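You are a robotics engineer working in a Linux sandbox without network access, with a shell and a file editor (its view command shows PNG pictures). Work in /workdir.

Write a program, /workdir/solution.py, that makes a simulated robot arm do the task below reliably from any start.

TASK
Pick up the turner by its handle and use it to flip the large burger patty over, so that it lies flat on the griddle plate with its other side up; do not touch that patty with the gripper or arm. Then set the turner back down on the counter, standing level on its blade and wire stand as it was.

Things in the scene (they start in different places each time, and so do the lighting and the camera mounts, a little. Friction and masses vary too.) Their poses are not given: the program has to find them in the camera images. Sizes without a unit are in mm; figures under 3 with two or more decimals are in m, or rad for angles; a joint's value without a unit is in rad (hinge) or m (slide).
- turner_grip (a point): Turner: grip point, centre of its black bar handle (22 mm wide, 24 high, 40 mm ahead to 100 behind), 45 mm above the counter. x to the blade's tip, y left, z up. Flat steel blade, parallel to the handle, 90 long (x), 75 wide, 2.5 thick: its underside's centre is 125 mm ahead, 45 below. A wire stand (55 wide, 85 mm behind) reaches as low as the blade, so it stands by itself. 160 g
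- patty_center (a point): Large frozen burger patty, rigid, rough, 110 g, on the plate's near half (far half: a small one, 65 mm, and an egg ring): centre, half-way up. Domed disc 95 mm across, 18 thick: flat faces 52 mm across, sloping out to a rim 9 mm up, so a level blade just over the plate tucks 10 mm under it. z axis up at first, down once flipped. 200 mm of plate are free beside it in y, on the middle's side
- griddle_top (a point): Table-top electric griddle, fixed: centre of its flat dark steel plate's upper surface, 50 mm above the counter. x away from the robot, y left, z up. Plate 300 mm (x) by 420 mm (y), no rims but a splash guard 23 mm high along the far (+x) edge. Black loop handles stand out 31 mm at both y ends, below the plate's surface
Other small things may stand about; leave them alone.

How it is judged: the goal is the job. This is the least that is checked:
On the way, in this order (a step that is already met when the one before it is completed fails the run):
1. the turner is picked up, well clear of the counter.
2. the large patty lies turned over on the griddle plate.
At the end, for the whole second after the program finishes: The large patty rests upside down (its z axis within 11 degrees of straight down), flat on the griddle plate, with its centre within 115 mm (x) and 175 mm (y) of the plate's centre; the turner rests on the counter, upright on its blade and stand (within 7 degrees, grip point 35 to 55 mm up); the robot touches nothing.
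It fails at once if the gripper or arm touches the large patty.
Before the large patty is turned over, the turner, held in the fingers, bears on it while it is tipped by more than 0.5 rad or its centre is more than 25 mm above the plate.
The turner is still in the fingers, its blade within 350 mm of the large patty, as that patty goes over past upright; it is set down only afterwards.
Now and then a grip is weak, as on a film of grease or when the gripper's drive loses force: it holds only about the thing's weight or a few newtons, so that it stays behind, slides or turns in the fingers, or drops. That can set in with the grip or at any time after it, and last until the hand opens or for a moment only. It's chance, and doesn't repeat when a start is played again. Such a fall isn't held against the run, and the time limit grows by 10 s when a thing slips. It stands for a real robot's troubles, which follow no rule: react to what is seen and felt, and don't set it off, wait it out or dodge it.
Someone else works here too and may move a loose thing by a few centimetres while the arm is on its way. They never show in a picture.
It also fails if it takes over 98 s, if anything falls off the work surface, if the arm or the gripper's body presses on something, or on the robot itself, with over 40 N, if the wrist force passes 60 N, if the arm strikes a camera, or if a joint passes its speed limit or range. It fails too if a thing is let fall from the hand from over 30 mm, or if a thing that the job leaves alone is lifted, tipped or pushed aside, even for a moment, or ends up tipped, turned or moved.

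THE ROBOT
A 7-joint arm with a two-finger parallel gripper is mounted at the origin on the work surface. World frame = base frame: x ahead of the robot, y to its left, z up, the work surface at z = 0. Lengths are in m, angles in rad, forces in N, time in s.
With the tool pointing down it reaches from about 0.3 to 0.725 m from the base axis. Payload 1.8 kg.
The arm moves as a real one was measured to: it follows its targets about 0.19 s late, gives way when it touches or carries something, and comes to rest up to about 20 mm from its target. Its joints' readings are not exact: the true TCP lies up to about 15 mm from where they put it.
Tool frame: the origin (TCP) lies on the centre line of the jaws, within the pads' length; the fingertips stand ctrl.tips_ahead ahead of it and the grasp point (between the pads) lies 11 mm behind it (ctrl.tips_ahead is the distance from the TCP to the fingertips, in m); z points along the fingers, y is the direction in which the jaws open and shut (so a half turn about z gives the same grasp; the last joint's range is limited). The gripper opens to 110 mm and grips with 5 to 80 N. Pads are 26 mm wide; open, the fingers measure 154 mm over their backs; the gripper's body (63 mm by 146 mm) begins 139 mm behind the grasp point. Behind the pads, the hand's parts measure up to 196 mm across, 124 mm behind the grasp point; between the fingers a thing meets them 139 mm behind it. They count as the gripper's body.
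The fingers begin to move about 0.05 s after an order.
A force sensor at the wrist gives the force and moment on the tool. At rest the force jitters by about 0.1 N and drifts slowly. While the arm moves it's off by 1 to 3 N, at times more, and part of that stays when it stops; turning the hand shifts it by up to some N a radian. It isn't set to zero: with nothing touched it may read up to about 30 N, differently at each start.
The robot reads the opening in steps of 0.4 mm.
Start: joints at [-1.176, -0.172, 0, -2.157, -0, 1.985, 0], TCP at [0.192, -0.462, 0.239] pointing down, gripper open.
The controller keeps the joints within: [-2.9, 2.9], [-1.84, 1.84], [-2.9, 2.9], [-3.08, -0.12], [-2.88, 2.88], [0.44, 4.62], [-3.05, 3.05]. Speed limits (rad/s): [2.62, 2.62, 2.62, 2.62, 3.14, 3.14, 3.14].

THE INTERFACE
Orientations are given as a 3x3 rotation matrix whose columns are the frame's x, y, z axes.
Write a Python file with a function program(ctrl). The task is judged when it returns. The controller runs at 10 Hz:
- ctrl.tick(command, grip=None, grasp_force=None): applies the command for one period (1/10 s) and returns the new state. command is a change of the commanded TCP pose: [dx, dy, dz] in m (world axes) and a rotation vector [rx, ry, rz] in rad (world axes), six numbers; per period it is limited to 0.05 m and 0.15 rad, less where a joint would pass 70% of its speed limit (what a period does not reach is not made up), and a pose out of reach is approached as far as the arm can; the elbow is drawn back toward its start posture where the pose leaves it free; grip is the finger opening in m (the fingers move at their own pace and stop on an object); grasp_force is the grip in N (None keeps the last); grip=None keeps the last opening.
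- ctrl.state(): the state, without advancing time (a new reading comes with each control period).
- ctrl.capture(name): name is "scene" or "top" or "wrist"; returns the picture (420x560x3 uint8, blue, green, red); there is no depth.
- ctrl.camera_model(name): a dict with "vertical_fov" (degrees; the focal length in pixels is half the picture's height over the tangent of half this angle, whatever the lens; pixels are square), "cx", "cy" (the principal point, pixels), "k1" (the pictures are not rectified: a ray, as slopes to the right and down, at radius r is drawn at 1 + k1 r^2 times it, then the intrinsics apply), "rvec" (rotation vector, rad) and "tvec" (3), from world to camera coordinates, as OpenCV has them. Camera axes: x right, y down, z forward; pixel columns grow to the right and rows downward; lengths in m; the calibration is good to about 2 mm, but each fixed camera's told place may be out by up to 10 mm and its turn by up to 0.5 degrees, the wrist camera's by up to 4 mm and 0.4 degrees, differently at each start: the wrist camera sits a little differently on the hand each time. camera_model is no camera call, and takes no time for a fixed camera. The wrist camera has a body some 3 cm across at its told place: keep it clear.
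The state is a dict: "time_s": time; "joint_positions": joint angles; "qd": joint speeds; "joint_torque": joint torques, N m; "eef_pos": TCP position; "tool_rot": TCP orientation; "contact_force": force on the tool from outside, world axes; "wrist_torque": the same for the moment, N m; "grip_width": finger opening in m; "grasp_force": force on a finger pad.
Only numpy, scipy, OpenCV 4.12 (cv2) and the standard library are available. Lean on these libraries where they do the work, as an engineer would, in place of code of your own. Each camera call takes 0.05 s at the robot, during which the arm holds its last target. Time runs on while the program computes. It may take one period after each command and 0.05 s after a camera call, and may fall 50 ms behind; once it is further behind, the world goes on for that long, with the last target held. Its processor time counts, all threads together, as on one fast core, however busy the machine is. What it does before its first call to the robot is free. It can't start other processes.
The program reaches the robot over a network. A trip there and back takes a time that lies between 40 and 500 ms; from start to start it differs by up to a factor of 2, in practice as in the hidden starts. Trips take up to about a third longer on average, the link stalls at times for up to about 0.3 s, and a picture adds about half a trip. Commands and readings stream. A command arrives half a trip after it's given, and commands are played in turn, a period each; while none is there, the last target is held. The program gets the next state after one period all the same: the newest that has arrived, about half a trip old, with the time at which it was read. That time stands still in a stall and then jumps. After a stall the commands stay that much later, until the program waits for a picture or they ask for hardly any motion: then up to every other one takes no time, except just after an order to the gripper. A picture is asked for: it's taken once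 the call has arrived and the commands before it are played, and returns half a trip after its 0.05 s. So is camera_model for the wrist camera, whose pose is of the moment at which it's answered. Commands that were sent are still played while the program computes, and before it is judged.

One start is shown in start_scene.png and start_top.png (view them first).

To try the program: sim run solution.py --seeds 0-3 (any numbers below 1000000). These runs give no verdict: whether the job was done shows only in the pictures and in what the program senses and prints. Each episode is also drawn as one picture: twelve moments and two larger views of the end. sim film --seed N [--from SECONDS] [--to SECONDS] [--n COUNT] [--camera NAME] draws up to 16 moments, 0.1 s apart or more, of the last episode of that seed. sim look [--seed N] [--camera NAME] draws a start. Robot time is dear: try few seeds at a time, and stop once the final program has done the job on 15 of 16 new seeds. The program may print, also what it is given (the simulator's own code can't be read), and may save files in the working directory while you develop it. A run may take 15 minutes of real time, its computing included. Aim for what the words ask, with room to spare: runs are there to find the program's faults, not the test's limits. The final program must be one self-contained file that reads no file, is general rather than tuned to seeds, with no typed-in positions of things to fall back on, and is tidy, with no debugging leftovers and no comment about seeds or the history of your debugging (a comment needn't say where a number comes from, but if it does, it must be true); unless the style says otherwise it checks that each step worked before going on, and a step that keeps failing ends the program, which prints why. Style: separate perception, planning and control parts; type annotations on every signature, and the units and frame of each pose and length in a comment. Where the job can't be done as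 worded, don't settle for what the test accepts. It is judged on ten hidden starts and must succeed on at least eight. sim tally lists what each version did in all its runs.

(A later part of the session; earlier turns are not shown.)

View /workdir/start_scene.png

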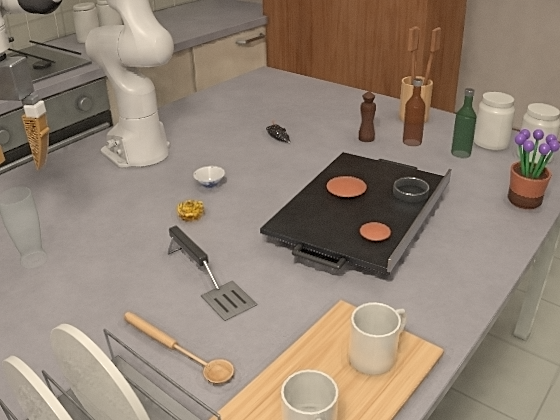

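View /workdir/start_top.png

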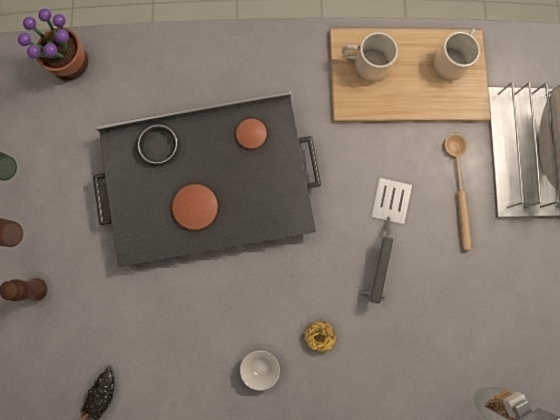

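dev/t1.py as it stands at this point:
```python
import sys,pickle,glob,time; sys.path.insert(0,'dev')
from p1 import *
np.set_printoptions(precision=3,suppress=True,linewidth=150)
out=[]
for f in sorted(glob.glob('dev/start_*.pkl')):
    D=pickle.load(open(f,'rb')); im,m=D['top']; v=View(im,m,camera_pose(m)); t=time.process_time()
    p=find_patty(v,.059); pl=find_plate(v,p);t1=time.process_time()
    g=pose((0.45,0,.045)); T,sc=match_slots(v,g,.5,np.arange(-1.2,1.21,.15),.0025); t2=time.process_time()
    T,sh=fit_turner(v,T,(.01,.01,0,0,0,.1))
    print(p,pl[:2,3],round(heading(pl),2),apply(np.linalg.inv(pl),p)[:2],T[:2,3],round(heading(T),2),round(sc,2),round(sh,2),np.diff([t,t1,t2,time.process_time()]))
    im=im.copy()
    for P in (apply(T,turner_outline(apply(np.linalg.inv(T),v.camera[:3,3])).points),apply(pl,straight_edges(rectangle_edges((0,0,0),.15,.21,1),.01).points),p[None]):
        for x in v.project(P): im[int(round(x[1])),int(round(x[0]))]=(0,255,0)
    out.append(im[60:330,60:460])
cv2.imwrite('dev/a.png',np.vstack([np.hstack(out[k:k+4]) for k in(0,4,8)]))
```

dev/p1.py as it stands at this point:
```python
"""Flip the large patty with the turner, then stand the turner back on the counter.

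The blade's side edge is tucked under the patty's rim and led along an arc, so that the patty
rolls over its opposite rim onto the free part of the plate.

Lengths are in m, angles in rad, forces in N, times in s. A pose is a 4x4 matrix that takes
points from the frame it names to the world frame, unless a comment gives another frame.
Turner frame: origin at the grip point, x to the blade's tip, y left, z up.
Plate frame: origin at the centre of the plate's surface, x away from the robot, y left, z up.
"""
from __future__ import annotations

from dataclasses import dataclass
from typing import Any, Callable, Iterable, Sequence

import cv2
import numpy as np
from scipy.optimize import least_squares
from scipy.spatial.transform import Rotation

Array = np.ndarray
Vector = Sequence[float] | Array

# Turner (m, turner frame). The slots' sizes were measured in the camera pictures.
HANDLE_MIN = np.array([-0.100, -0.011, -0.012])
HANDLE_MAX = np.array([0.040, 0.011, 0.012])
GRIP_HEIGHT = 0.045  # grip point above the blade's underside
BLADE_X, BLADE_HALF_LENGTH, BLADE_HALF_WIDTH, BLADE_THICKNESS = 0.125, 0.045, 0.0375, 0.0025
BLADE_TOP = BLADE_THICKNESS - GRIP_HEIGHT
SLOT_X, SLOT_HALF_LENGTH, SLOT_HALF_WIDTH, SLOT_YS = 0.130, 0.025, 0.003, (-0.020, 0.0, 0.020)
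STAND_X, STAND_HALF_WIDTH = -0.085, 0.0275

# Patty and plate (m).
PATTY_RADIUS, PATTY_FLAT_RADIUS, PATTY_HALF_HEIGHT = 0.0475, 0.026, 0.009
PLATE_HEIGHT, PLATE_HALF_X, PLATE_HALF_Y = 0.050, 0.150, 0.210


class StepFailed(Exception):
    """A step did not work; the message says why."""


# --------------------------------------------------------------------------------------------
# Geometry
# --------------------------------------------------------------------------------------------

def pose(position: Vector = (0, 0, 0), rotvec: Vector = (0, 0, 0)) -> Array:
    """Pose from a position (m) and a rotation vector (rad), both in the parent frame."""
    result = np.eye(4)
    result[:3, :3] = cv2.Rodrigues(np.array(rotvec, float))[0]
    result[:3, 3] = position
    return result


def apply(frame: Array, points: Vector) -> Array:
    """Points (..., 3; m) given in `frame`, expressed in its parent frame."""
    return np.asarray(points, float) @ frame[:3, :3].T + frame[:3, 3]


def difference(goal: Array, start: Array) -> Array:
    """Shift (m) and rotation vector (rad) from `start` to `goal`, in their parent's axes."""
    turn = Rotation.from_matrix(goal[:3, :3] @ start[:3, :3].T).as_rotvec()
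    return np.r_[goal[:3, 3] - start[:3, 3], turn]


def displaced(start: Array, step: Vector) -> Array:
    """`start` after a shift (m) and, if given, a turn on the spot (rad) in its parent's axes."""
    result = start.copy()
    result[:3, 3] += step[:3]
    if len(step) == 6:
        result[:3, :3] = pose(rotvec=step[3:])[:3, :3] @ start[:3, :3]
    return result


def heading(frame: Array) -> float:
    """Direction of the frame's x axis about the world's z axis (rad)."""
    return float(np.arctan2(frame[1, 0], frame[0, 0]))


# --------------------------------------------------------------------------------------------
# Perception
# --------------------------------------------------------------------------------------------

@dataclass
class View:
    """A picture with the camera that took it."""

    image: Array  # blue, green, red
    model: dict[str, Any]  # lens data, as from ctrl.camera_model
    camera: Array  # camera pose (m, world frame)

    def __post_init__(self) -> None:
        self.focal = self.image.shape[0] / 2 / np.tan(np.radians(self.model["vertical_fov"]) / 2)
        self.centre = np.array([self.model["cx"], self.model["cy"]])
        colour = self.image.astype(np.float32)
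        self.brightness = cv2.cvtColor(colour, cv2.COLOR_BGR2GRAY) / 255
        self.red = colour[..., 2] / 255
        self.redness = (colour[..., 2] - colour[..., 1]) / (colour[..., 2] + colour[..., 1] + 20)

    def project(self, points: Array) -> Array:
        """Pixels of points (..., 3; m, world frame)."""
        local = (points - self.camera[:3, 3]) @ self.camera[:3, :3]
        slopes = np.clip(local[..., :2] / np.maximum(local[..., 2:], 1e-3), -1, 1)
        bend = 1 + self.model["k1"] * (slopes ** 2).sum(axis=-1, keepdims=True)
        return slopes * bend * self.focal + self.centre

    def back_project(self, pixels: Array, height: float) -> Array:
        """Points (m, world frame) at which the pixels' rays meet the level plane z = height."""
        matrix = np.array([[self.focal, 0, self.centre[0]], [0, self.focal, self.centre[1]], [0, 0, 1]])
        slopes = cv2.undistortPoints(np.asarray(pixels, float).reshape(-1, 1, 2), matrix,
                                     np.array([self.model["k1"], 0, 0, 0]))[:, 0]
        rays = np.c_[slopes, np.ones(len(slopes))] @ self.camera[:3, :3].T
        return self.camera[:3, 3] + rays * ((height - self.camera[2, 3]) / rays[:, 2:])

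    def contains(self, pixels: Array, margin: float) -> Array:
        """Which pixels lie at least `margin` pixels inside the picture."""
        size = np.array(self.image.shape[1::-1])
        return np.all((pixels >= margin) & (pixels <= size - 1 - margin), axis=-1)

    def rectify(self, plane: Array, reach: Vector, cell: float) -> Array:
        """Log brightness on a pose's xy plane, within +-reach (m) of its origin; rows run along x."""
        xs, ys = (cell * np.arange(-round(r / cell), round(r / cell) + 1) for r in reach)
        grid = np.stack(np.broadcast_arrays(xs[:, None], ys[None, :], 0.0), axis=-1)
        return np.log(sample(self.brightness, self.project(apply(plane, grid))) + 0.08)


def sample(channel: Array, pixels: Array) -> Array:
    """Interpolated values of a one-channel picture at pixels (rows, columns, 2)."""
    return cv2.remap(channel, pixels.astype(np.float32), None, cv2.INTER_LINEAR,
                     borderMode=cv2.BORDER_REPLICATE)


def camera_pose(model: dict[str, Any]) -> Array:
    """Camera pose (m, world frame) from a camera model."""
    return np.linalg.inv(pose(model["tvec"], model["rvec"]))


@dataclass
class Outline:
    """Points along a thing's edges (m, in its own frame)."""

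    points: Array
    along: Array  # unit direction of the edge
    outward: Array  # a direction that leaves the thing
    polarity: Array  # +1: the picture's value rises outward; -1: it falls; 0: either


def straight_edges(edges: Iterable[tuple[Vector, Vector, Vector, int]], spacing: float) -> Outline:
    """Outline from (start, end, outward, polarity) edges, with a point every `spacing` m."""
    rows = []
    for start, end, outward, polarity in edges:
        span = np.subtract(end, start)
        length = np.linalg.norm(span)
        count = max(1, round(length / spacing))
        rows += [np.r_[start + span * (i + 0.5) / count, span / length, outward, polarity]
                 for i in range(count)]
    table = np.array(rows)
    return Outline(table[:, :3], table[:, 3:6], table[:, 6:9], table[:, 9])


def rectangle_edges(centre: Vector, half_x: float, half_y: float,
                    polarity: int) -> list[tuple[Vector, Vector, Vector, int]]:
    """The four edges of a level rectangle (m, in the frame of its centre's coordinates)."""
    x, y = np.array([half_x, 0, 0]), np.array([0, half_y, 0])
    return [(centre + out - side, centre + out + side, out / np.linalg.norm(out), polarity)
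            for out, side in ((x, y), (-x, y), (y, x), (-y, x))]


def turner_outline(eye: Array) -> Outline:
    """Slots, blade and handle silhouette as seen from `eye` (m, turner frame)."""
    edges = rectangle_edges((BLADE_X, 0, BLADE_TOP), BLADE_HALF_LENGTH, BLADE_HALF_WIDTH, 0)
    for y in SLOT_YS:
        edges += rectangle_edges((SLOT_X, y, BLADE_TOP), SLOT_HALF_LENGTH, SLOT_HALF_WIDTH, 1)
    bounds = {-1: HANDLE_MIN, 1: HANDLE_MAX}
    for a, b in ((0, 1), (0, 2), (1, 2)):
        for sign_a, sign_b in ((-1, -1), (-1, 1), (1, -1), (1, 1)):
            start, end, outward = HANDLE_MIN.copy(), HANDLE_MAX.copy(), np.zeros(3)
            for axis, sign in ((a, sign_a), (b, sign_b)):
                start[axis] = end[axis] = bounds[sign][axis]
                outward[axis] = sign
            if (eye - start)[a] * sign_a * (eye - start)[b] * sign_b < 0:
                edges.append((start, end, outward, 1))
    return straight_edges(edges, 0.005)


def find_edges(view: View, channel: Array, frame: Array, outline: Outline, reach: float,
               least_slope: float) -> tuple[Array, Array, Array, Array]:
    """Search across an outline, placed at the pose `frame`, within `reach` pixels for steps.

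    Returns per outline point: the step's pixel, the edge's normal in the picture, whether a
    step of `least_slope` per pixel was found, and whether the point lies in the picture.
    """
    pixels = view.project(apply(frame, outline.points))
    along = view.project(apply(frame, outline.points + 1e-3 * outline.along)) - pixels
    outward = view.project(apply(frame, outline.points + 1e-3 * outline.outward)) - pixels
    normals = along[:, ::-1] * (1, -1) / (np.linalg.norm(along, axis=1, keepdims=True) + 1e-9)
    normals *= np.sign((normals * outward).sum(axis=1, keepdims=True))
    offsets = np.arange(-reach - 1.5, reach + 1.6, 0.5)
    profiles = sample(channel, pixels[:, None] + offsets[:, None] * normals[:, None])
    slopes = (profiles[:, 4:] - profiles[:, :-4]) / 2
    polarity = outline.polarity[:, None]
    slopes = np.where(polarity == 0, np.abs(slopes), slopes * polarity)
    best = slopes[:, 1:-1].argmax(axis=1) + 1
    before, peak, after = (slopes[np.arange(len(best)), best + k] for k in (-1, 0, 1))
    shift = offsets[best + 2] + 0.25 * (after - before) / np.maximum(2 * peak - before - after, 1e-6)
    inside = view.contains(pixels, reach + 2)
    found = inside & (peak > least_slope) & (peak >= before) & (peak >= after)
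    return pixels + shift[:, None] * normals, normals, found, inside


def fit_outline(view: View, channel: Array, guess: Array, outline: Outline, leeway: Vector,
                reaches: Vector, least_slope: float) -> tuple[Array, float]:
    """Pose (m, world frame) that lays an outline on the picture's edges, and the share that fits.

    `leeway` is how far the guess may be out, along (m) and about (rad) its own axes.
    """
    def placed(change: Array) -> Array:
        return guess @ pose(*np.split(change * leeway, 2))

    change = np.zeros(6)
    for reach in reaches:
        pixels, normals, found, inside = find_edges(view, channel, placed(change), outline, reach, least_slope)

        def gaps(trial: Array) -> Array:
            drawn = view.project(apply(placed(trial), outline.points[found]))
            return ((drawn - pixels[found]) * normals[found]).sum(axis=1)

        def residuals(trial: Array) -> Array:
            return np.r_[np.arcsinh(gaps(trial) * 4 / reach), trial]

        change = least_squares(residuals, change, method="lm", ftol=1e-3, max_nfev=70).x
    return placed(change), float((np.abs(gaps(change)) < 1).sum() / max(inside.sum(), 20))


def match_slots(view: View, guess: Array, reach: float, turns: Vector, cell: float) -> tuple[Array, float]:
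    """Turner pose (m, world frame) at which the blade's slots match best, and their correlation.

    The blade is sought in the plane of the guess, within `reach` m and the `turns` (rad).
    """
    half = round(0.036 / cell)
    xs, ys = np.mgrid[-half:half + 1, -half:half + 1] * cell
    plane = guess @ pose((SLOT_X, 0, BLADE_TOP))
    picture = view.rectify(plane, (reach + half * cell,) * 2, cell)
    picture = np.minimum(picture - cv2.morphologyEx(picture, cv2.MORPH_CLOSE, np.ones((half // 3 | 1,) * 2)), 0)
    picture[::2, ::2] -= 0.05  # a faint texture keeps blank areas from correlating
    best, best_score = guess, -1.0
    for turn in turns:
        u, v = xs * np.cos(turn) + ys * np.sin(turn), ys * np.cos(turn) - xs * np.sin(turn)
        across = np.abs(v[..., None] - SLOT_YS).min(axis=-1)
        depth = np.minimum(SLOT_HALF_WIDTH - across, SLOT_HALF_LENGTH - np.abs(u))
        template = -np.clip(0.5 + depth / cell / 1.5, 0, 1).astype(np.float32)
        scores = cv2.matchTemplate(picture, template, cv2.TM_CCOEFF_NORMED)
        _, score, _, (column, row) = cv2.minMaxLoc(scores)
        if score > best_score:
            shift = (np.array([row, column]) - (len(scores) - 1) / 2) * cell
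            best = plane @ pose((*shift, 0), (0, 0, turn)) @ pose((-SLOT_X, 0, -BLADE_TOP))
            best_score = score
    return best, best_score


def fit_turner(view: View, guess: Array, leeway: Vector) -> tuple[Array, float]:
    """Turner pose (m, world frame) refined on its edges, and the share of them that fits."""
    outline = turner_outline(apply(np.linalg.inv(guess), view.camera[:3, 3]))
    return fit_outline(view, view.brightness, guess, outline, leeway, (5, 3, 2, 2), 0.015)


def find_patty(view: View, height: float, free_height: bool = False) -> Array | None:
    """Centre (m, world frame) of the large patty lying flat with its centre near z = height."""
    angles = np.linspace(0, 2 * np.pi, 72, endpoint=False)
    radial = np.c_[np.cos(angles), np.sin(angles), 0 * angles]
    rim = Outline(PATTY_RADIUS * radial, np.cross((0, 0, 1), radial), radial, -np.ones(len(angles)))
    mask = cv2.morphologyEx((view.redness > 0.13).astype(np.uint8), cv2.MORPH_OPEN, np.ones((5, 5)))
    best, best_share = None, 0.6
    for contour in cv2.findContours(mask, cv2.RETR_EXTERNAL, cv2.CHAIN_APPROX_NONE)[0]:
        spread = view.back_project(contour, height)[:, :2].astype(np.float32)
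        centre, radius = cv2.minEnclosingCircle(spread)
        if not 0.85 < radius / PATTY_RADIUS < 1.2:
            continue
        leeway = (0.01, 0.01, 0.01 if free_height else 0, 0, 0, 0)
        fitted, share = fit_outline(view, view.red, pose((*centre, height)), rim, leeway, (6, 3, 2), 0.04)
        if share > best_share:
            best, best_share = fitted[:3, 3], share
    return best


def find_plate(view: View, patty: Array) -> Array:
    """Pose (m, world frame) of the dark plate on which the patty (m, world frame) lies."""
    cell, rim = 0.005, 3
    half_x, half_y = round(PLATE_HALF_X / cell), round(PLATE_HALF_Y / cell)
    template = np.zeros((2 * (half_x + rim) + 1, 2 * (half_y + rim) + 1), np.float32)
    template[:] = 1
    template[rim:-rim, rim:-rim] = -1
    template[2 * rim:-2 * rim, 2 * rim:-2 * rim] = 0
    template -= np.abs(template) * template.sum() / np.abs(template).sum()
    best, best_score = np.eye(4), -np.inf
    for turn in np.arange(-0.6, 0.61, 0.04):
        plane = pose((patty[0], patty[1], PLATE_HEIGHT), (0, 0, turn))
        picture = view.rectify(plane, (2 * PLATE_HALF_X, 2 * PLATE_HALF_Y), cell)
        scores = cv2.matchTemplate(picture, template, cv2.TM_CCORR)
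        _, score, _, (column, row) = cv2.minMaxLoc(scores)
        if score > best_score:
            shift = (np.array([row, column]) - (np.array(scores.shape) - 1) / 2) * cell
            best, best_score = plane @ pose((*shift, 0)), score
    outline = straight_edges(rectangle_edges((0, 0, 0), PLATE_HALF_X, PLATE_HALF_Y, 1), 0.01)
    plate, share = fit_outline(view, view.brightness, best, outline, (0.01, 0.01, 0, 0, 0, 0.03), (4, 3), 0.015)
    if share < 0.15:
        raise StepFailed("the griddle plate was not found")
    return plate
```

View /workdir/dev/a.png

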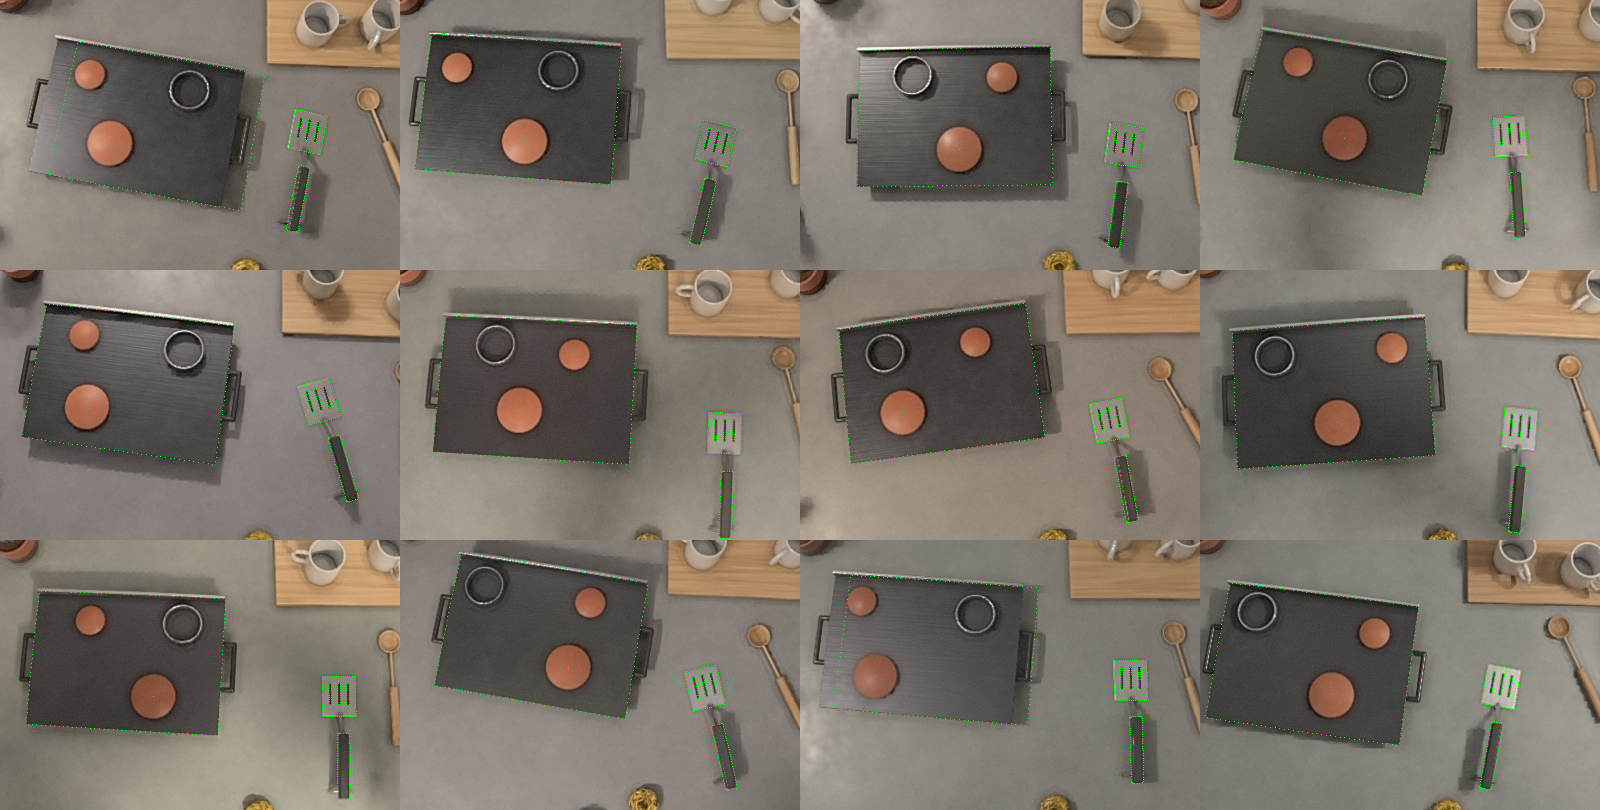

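```bash
cd /workdir; python3 - <<'E'
s=open('dev/p1.py').read()
i=s.index("def find_plate")
s=s[:i]+'''def find_plate(view: View, patty: Array) -> Array:
    """Pose (m, world frame) of the plate on which the patty (m, world frame) lies."""
    cell = 0.003
    half_x, half_y = round(PLATE_HALF_X / cell), round(PLATE_HALF_Y / cell)
    loop_x, loop_y = round(LOOP_HALF_LENGTH / cell), round(LOOP_REACH / cell)
    sides = np.zeros((2 * half_x + 1, 2 * (half_y + loop_y) + 1), np.float32)
    ends = sides.copy()
    sides[[0, -1], loop_y:-loop_y] = 1
    ends[:, [loop_y, -1 - loop_y]] = 1
    ends[half_x - loop_x:half_x + loop_x, [0, 2, -3, -1]] = 1
    best, best_score = np.eye(4), 0.0
    for turn in np.arange(-0.5, 0.51, 0.02):
        plane = pose((patty[0], patty[1], PLATE_HEIGHT), (0, 0, turn))
        picture = view.rectify(plane, (2 * PLATE_HALF_X, 2 * PLATE_HALF_Y), cell)
        steps = [np.minimum(np.abs(slope) / 0.08, 1) for slope in np.gradient(picture)]
        scores = sum(cv2.matchTemplate(step, lines, cv2.TM_CCORR) for step, lines in zip(steps, (sides, ends)))
        _, score, _, (column, row) = cv2.minMaxLoc(scores / (sides.sum() + ends.sum()))
        if score > best_score:
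            shift = (np.array([row, column]) - (np.array(scores.shape) - 1) / 2) * cell
            best, best_score = plane @ pose((*shift, 0)), score
    print(best_score)
    if best_score < 0.5:
        raise StepFailed("the griddle plate was not found")
    return best

'''
s=s.replace("0.050, 0.150, 0.210\n","0.050, 0.150, 0.210\nLOOP_HALF_LENGTH, LOOP_REACH = 0.050, 0.031  # the griddle's loop handles\n")
open('dev/p1.py','w').write(s)
E
python3 dev/t1.py
```

View /workdir/dev/a.png

```text
0.8467909097671509
[0.637 0.162 0.059] [0.688 0.105] -0.16 [-0.06   0.048] [ 0.555 -0.248] -0.19 0.94 0.89 [0.342 0.046 0.012]
0.9070032835006714
[0.63  0.127 0.059] [0.704 0.144] -0.1 [-0.072 -0.024] [ 0.505 -0.252] -0.26 0.93 0.8 [0.279 0.044 0.012]
0.7529993057250977
[0.599 0.077 0.059] [0.67  0.092] 0.04 [-0.072 -0.012] [ 0.498 -0.267] -0.12 0.93 0.78 [0.281 0.045 0.011]
0.9124090671539307
[0.643 0.106 0.059] [0.707 0.122] -0.18 [-0.06  -0.027] [ 0.534 -0.26 ] 0.06 0.92 0.76 [0.283 0.046 0.012]
0.8061643242835999
[0.635 0.231 0.059] [0.695 0.149] -0.12 [-0.069  0.075] [ 0.552 -0.304] 0.3 0.96 0.73 [0.282 0.045 0.01 ]
0.9243879914283752
[0.639 0.134 0.059] [0.689 0.105] -0.04 [-0.051  0.027] [ 0.477 -0.306] -0.03 0.95 0.84 [0.295 0.046 0.012]
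0.953956663608551
[0.654 0.183 0.059] [0.719 0.106] 0.1 [-0.057  0.084] [ 0.508 -0.285] 0.14 0.89 0.96 [0.286 0.045 0.01 ]
0.9158405661582947
[0.607 0.089 0.059] [0.672 0.104] 0.1 [-0.066 -0.009] [ 0.484 -0.298] -0.08 0.86 0.92 [0.28  0.045 0.012]
0.9384626746177673
[0.598 0.089 0.059] [0.677 0.15 ] -0.06 [-0.075 -0.066] [ 0.477 -0.317] -0.01 0.88 0.77 [0.283 0.046 0.01 ]
0.9067772626876831
[0.641 0.034 0.059] [0.713 0.096] -0.14 [-0.063 -0.072] [ 0.488 -0.297] 0.25 0.91 0.91 [0.287 0.044 0.011]
0.7997737526893616
[0.653 0.252 0.059] [0.715 0.153] -0.08 [-0.069  0.093] [ 0.52  -0.307] 0.0 0.96 0.96 [0.287 0.044 0.009]
0.8720390796661377
[0.606 0.116 0.059] [0.667 0.162] -0.14 [-0.054 -0.054] [ 0.51  -0.225] -0.19 0.88 0.9 [0.283 0.046 0.011]
```

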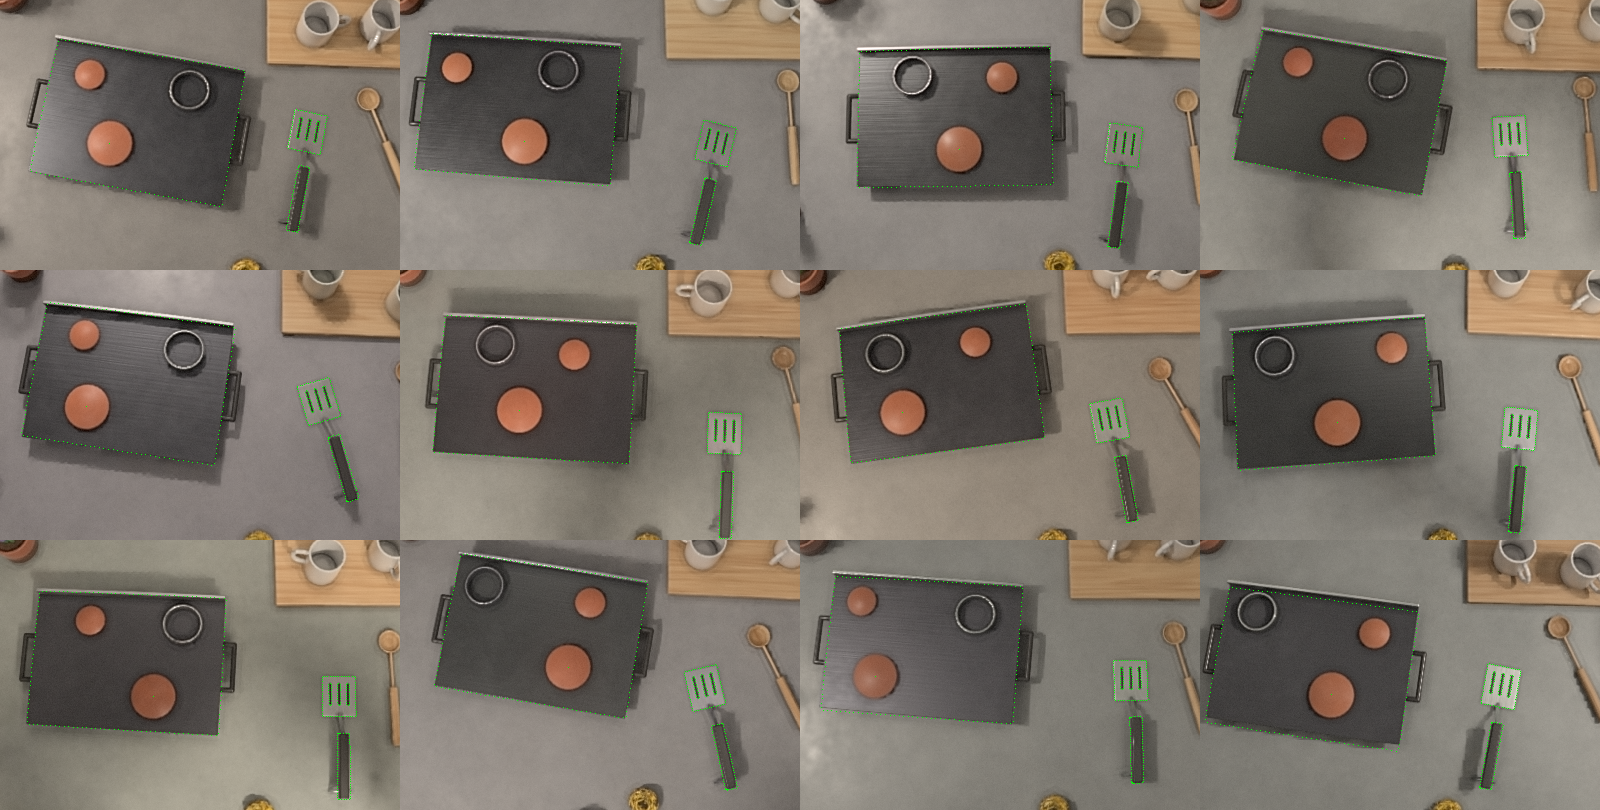

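```bash
cd /workdir; sed -i '/print(best_score)/d' dev/p1.py; cat > dev/e1.py <<'E'
import pickle,time
np.set_printoptions(precision=4,suppress=True,linewidth=170)
LEAN=0.45
GRASP=pose(rotvec=(0,-LEAN,0))@np.diag([1.,-1,-1,1])@pose((0,0,0.011))
def program(ctrl):
    D={'shots':[],'log':[]}
    try: run(ctrl,D)
    finally: pickle.dump(D,open(f'/workdir/dev/ep_{time.time_ns()}.pkl','wb'))
def run(ctrl,D):
    inv=np.linalg.inv
    def hand():
        s=ctrl.state();T=np.eye(4);T[:3,:3]=s['tool_rot'];T[:3,3]=s['eef_pos'];return T
    wm=ctrl.camera_model('wrist'); mount=inv(hand())@camera_pose(wm)
    goal=hand(); tag='start'
    def look(n):
        im=ctrl.capture(n); m=wm if n=='wrist' else ctrl.camera_model(n)
        v=View(im,m,hand()@mount if n=='wrist' else camera_pose(m)); D['shots'].append((n,im,m,v.camera,hand(),tag)); return v
    def step(T,**k):
        nonlocal goal
        s=ctrl.tick(difference(T,goal),**k); goal=T; D['log'].append((tag,T,s))
    def wait(n,**k):
        for _ in range(n): step(goal,**k)
    def move(T,v=.2,**k):
        d=difference(T,goal);n=int(max(4,np.linalg.norm(d[:3])/v*10+3,np.linalg.norm(d[3:])/.6*10+3));a=goal
        for u in np.linspace(0,1,n+1)[1:]: step(displaced(a,d*u*u*(3-2*u)),**k)
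    def trim():
        nonlocal goal
        e=difference(goal,hand());g=goal;goal=hand();move(g);wait(7);print(' trim',e,difference(goal,hand()))
    v=look('top');p=find_patty(v,.059);pl=find_plate(v,p)
    T,sc=match_slots(v,pose((0.45,0,.045)),.5,np.arange(-1.2,1.21,.15),.0025);T,sh=fit_turner(v,T,(.01,.01,0,0,0,.1))
    print('top',T[:3,3],heading(T),p,heading(pl))
    tag='above';move(T@GRASP@pose((0,0,-.08)),grip=.08);wait(8)
    def see(T,lee):
        v=look('wrist');T,sc=match_slots(v,T,.05,np.arange(-.2,.21,.1),.0015);T,sh=fit_turner(v,T,lee)
        print(tag,'turner',difference(T,np.eye(4)),round(sc,2),round(sh,2),'inhand',difference(inv(hand()@inv(GRASP))@T,np.eye(4)));return T,v
    T,v=see(T,(.01,.01,.01,0,0,.1))
    tag='down';move(T@GRASP,.1);wait(8);trim();T,v=see(T,(.01,.01,.01,0,0,.1))
    tag='close';wait(12,grip=0,grasp_force=70);print(ctrl.state()['grip_width'],ctrl.state()['grasp_force'])
    L=(.005,.005,.005,.02,.02,.02)
    T,v=see(T,L); held=inv(hand())@T; home=goal
    tag='lift';move(displaced(goal,(0,0,.1)),.15);wait(8);see(hand()@held,L)
    side=-np.sign(apply(inv(pl),p)[1]); yaw=heading(pl)
    def edge(p,y,z): # turner pose with leading edge at y along flip dir, z above plate
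        return pose((p[0],p[1],p[2]-.009),(0,0,yaw))@pose((0,side*y,z),(-side*.1,0,0))@pose((-BLADE_X,-side*BLADE_HALF_WIDTH,GRIP_HEIGHT))@inv(held)
    tag='carry';move(edge(p,-.075,.05));wait(8)
    T,v=see(hand()@held,L);p2=find_patty(v,.059,True);print('patty',p,p2);p=p2
    tag='low';move(edge(p,-.062,.012),.1);wait(8);trim()
    T,v=see(hand()@held,L);p2=find_patty(v,p[2],True);print('patty',p,p2);p=p2
    tag='touch';f0=ctrl.state()['contact_force'][2]
    for i in range(50):
        step(displaced(goal,(0,0,-.0005)))
        if ctrl.state()['contact_force'][2]-f0>2.5: break
    wait(8); T,v=see(hand()@held,L);print('touch',i,difference(goal,hand()),apply(T,(BLADE_X,side*BLADE_HALF_WIDTH,-.045)),find_patty(v,p[2],True))
    look('scene')
    tag='tuck';move(displaced(goal,(0,0,.002)))
    c=edge(p,-.03,0);c[2,3]=goal[2,3];move(c,.02);wait(8);T,v=see(hand()@held,L);print(find_patty(v,p[2],True));look('scene')
    tag='arc';base=goal;dirn=pose(rotvec=(0,0,yaw))[:3,1]*side
    def pt(th):
        rot=lambda v,t:np.array([v[0]*np.cos(t)+v[1]*np.sin(t),-v[0]*np.sin(t)+v[1]*np.cos(t)])
        t1=min(th,.396);c=np.array([-.034,.0035]);f=np.array([.026,0]);r=np.array([.0475,.009])
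        c=f+rot(c-f,t1);r=f+rot(r-f,t1);return r+rot(c-r,th-t1)+[th*.005,0]
    for k,th in enumerate(np.linspace(0,1.75,46)[1:]):
        y,z=pt(th)-pt(0);step(displaced(base,dirn*y+[0,0,z]))
        if k in(15,30): wait(4);look('wrist');look('scene')
    wait(10);look('wrist');look('scene')
    tag='back';move(displaced(home,(0,0,.12)));wait(3);look('top');print(find_patty(look('top'),.059))
E
cat dev/p1.py dev/e1.py > dev/x.py; sim run dev/x.py --seeds 2-3
```

```text
seed 2: ran (45.03 s, 0.52 s of it while the program computed)
  peaks (forces smoothed over 0.04 s; joint_speed as a share of its limit): {'wrist_N': 5.24, 'joint_speed': 0.28}; upsets: ['turner was moved 19 mm at 3.8 s']
  printed:
    top [ 0.5551 -0.2479  0.045 ] -0.18804966331480083 [0.6369 0.1618 0.059 ] -0.1599999999999997
    above turner [ 0.5657 -0.2668  0.0559  0.      0.     -0.2013] 0.91 0.81 inhand [ 0.0595 -0.0185 -0.0572 -0.0091 -0.018  -0.0119]
     trim [ 0.0085 -0.0046  0.0026 -0.0154 -0.0143  0.0011] [ 0.0003 -0.0006 -0.0013 -0.0008  0.0038 -0.0039]
    down turner [ 0.5658 -0.2647  0.0554  0.      0.     -0.2038] 0.95 0.77 inhand [-0.0003  0.0027 -0.0016  0.0031  0.0038 -0.0162]
    0.019712 69.89485128696252
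    close turner [ 0.5662 -0.2675  0.0536 -0.0195 -0.0089 -0.1992] 0.97 0.77 inhand [-0.0008 -0.0002 -0.0035 -0.017  -0.0078 -0.0128]
    lift turner [ 0.5715 -0.2738  0.1415 -0.0293 -0.0534 -0.1994] 0.97 0.71 inhand [-0.0012 -0.0011 -0.0095 -0.0147 -0.039  -0.0081]
    carry turner [ 0.5297  0.2759  0.1448  0.0846 -0.0195 -0.1536] 0.94 0.78 inhand [-0.0017 -0.0003 -0.0032 -0.0159 -0.0128 -0.0129]
    patty [0.6369 0.1618 0.059 ] [0.6287 0.1637 0.0674]
     trim [-0.0035  0.0149  0.0035  0.0367 -0.0046  0.0036] [-0.0023 -0.0005 -0.0001  0.0081  0.0079 -0.0059]
    low turner [ 0.5215  0.2771  0.1163  0.0893 -0.0403 -0.1525] 0.92 0.77 inhand [-0.0024 -0.0007 -0.006  -0.0182 -0.0313 -0.0095]
    patty [0.6287 0.1637 0.0674] [0.6279 0.1645 0.0669]
    touch turner [ 0.52    0.2773  0.1052  0.0952 -0.0288 -0.1633] 0.95 0.79 inhand [-0.0018 -0.0002 -0.0029 -0.0183 -0.0166 -0.0134]
    touch 41 [-0.0006  0.0001 -0.0067  0.0036  0.0118  0.0029] [0.6389 0.2241 0.0594] [0.6273 0.1647 0.0663]
    tuck turner [ 0.5203  0.2611  0.1059  0.119  -0.0329 -0.1635] 0.96 0.78 inhand [-0.0019 -0.0001 -0.0025 -0.0188 -0.0164 -0.0107]
    [0.6272 0.1644 0.0664]
    [0.6367 0.0543 0.059 ]
seed 3: ran (45.25 s, 0.49 s of it while the program computed)
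  peaks (forces smoothed over 0.04 s; joint_speed as a share of its limit): {'wrist_N': 2.71, 'joint_speed': 0.35}; upsets: ['turner was moved 25 mm at 3.2 s']
  printed:
    top [ 0.4985 -0.2674  0.045 ] -0.12029763872199355 [0.5987 0.0774 0.059 ] 0.04000000000000048
    above turner [ 0.4888 -0.2454  0.0548  0.      0.     -0.1399] 0.92 0.72 inhand [ 0.032   0.0164 -0.0593 -0.0142 -0.0151 -0.0196]
     trim [ 0.0081 -0.0045  0.0023 -0.0206 -0.0101 -0.0035] [-0.0014 -0.0021 -0.0022  0.0008  0.0038 -0.0019]
    down turner [ 0.4865 -0.2445  0.0574  0.      0.     -0.1337] 0.94 0.75 inhand [-0.0036 -0.001   0.001   0.0006  0.0036  0.0052]
    0.020416 23.23599100112915
    close turner [ 0.4868 -0.2428  0.0545 -0.0151 -0.0131 -0.1428] 0.97 0.77 inhand [-0.0037  0.0007 -0.0019 -0.0145 -0.0098 -0.003 ]
    lift turner [ 0.492  -0.2524  0.1458 -0.0337 -0.0275 -0.1383] 0.96 0.76 inhand [-0.0047  0.0004 -0.0029 -0.0125 -0.0212 -0.0017]
    carry turner [ 0.4808 -0.0421  0.1412 -0.11    0.0131  0.0491] 0.93 0.81 inhand [-0.0038  0.0004 -0.0023 -0.0156 -0.0126 -0.0011]
    patty [0.5987 0.0774 0.059 ] [0.605  0.0801 0.0752]
     trim [ 0.0019  0.0074  0.0039  0.0137 -0.0144 -0.0051] [-0.0017  0.0009  0.0007  0.0055 -0.0016  0.0003]
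    low turner [ 0.4859 -0.021   0.1266 -0.1063 -0.0037  0.0399] 0.9 0.81 inhand [-0.0038  0.0004 -0.0022 -0.0161 -0.012  -0.0011]
    patty [0.605  0.0801 0.0752] [0.6045 0.082  0.0757]
    touch turner [ 0.4893 -0.0208  0.1083 -0.1172 -0.0597  0.0346] 0.82 0.69 inhand [-0.0002  0.0014  0.003  -0.022  -0.0667 -0.0067]
    touch 49 [-0.0019  0.0027 -0.0018  0.0108  0.001   0.0044] [0.6156 0.016  0.0665] [0.6034 0.0827 0.0764]
    tuck turner [ 0.4908  0.0111  0.1126 -0.0608 -0.0374  0.0257] 0.76 0.54 inhand [ 0.0026 -0.0029  0.0099  0.0236 -0.0435 -0.0119]
    None
    [0.5877 0.1832 0.059 ]
seed 2 drawn, picture: /workdir/pics/film_16_2.png
seed 3 drawn, picture: /workdir/pics/film_16_3.png
2 run
```

```bash
cd /workdir; cat > dev/sh.py <<'E'
import sys,pickle,glob,cv2,numpy as np
f=sorted(glob.glob('dev/ep_*.pkl'))[int(sys.argv[1])];D=pickle.load(open(f,'rb'))
L=[]
for n,im,m,c,h,tag in D['shots']:
    if len(sys.argv)>2 and n not in sys.argv[2]: continue
    im=im.copy()
    if n=='scene': im=cv2.resize(im[60:270,200:480],None,fx=2,fy=2)
    cv2.putText(im,f'{len(L)} {tag}',(5,410),0,.7,(0,255,0),2);L.append(im)
while len(L)%4:L.append(L[0]*0)
cv2.imwrite('dev/a.png',cv2.resize(np.vstack([np.hstack(L[k:k+4]) for k in range(0,len(L),4)]),None,fx=.8,fy=.8,interpolation=cv2.INTER_AREA))
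E
python3 dev/sh.py -1; cp dev/a.png dev/b.png;  python3 dev/sh.py -2
```

View /workdir/dev/a.png

View /workdir/dev/b.png

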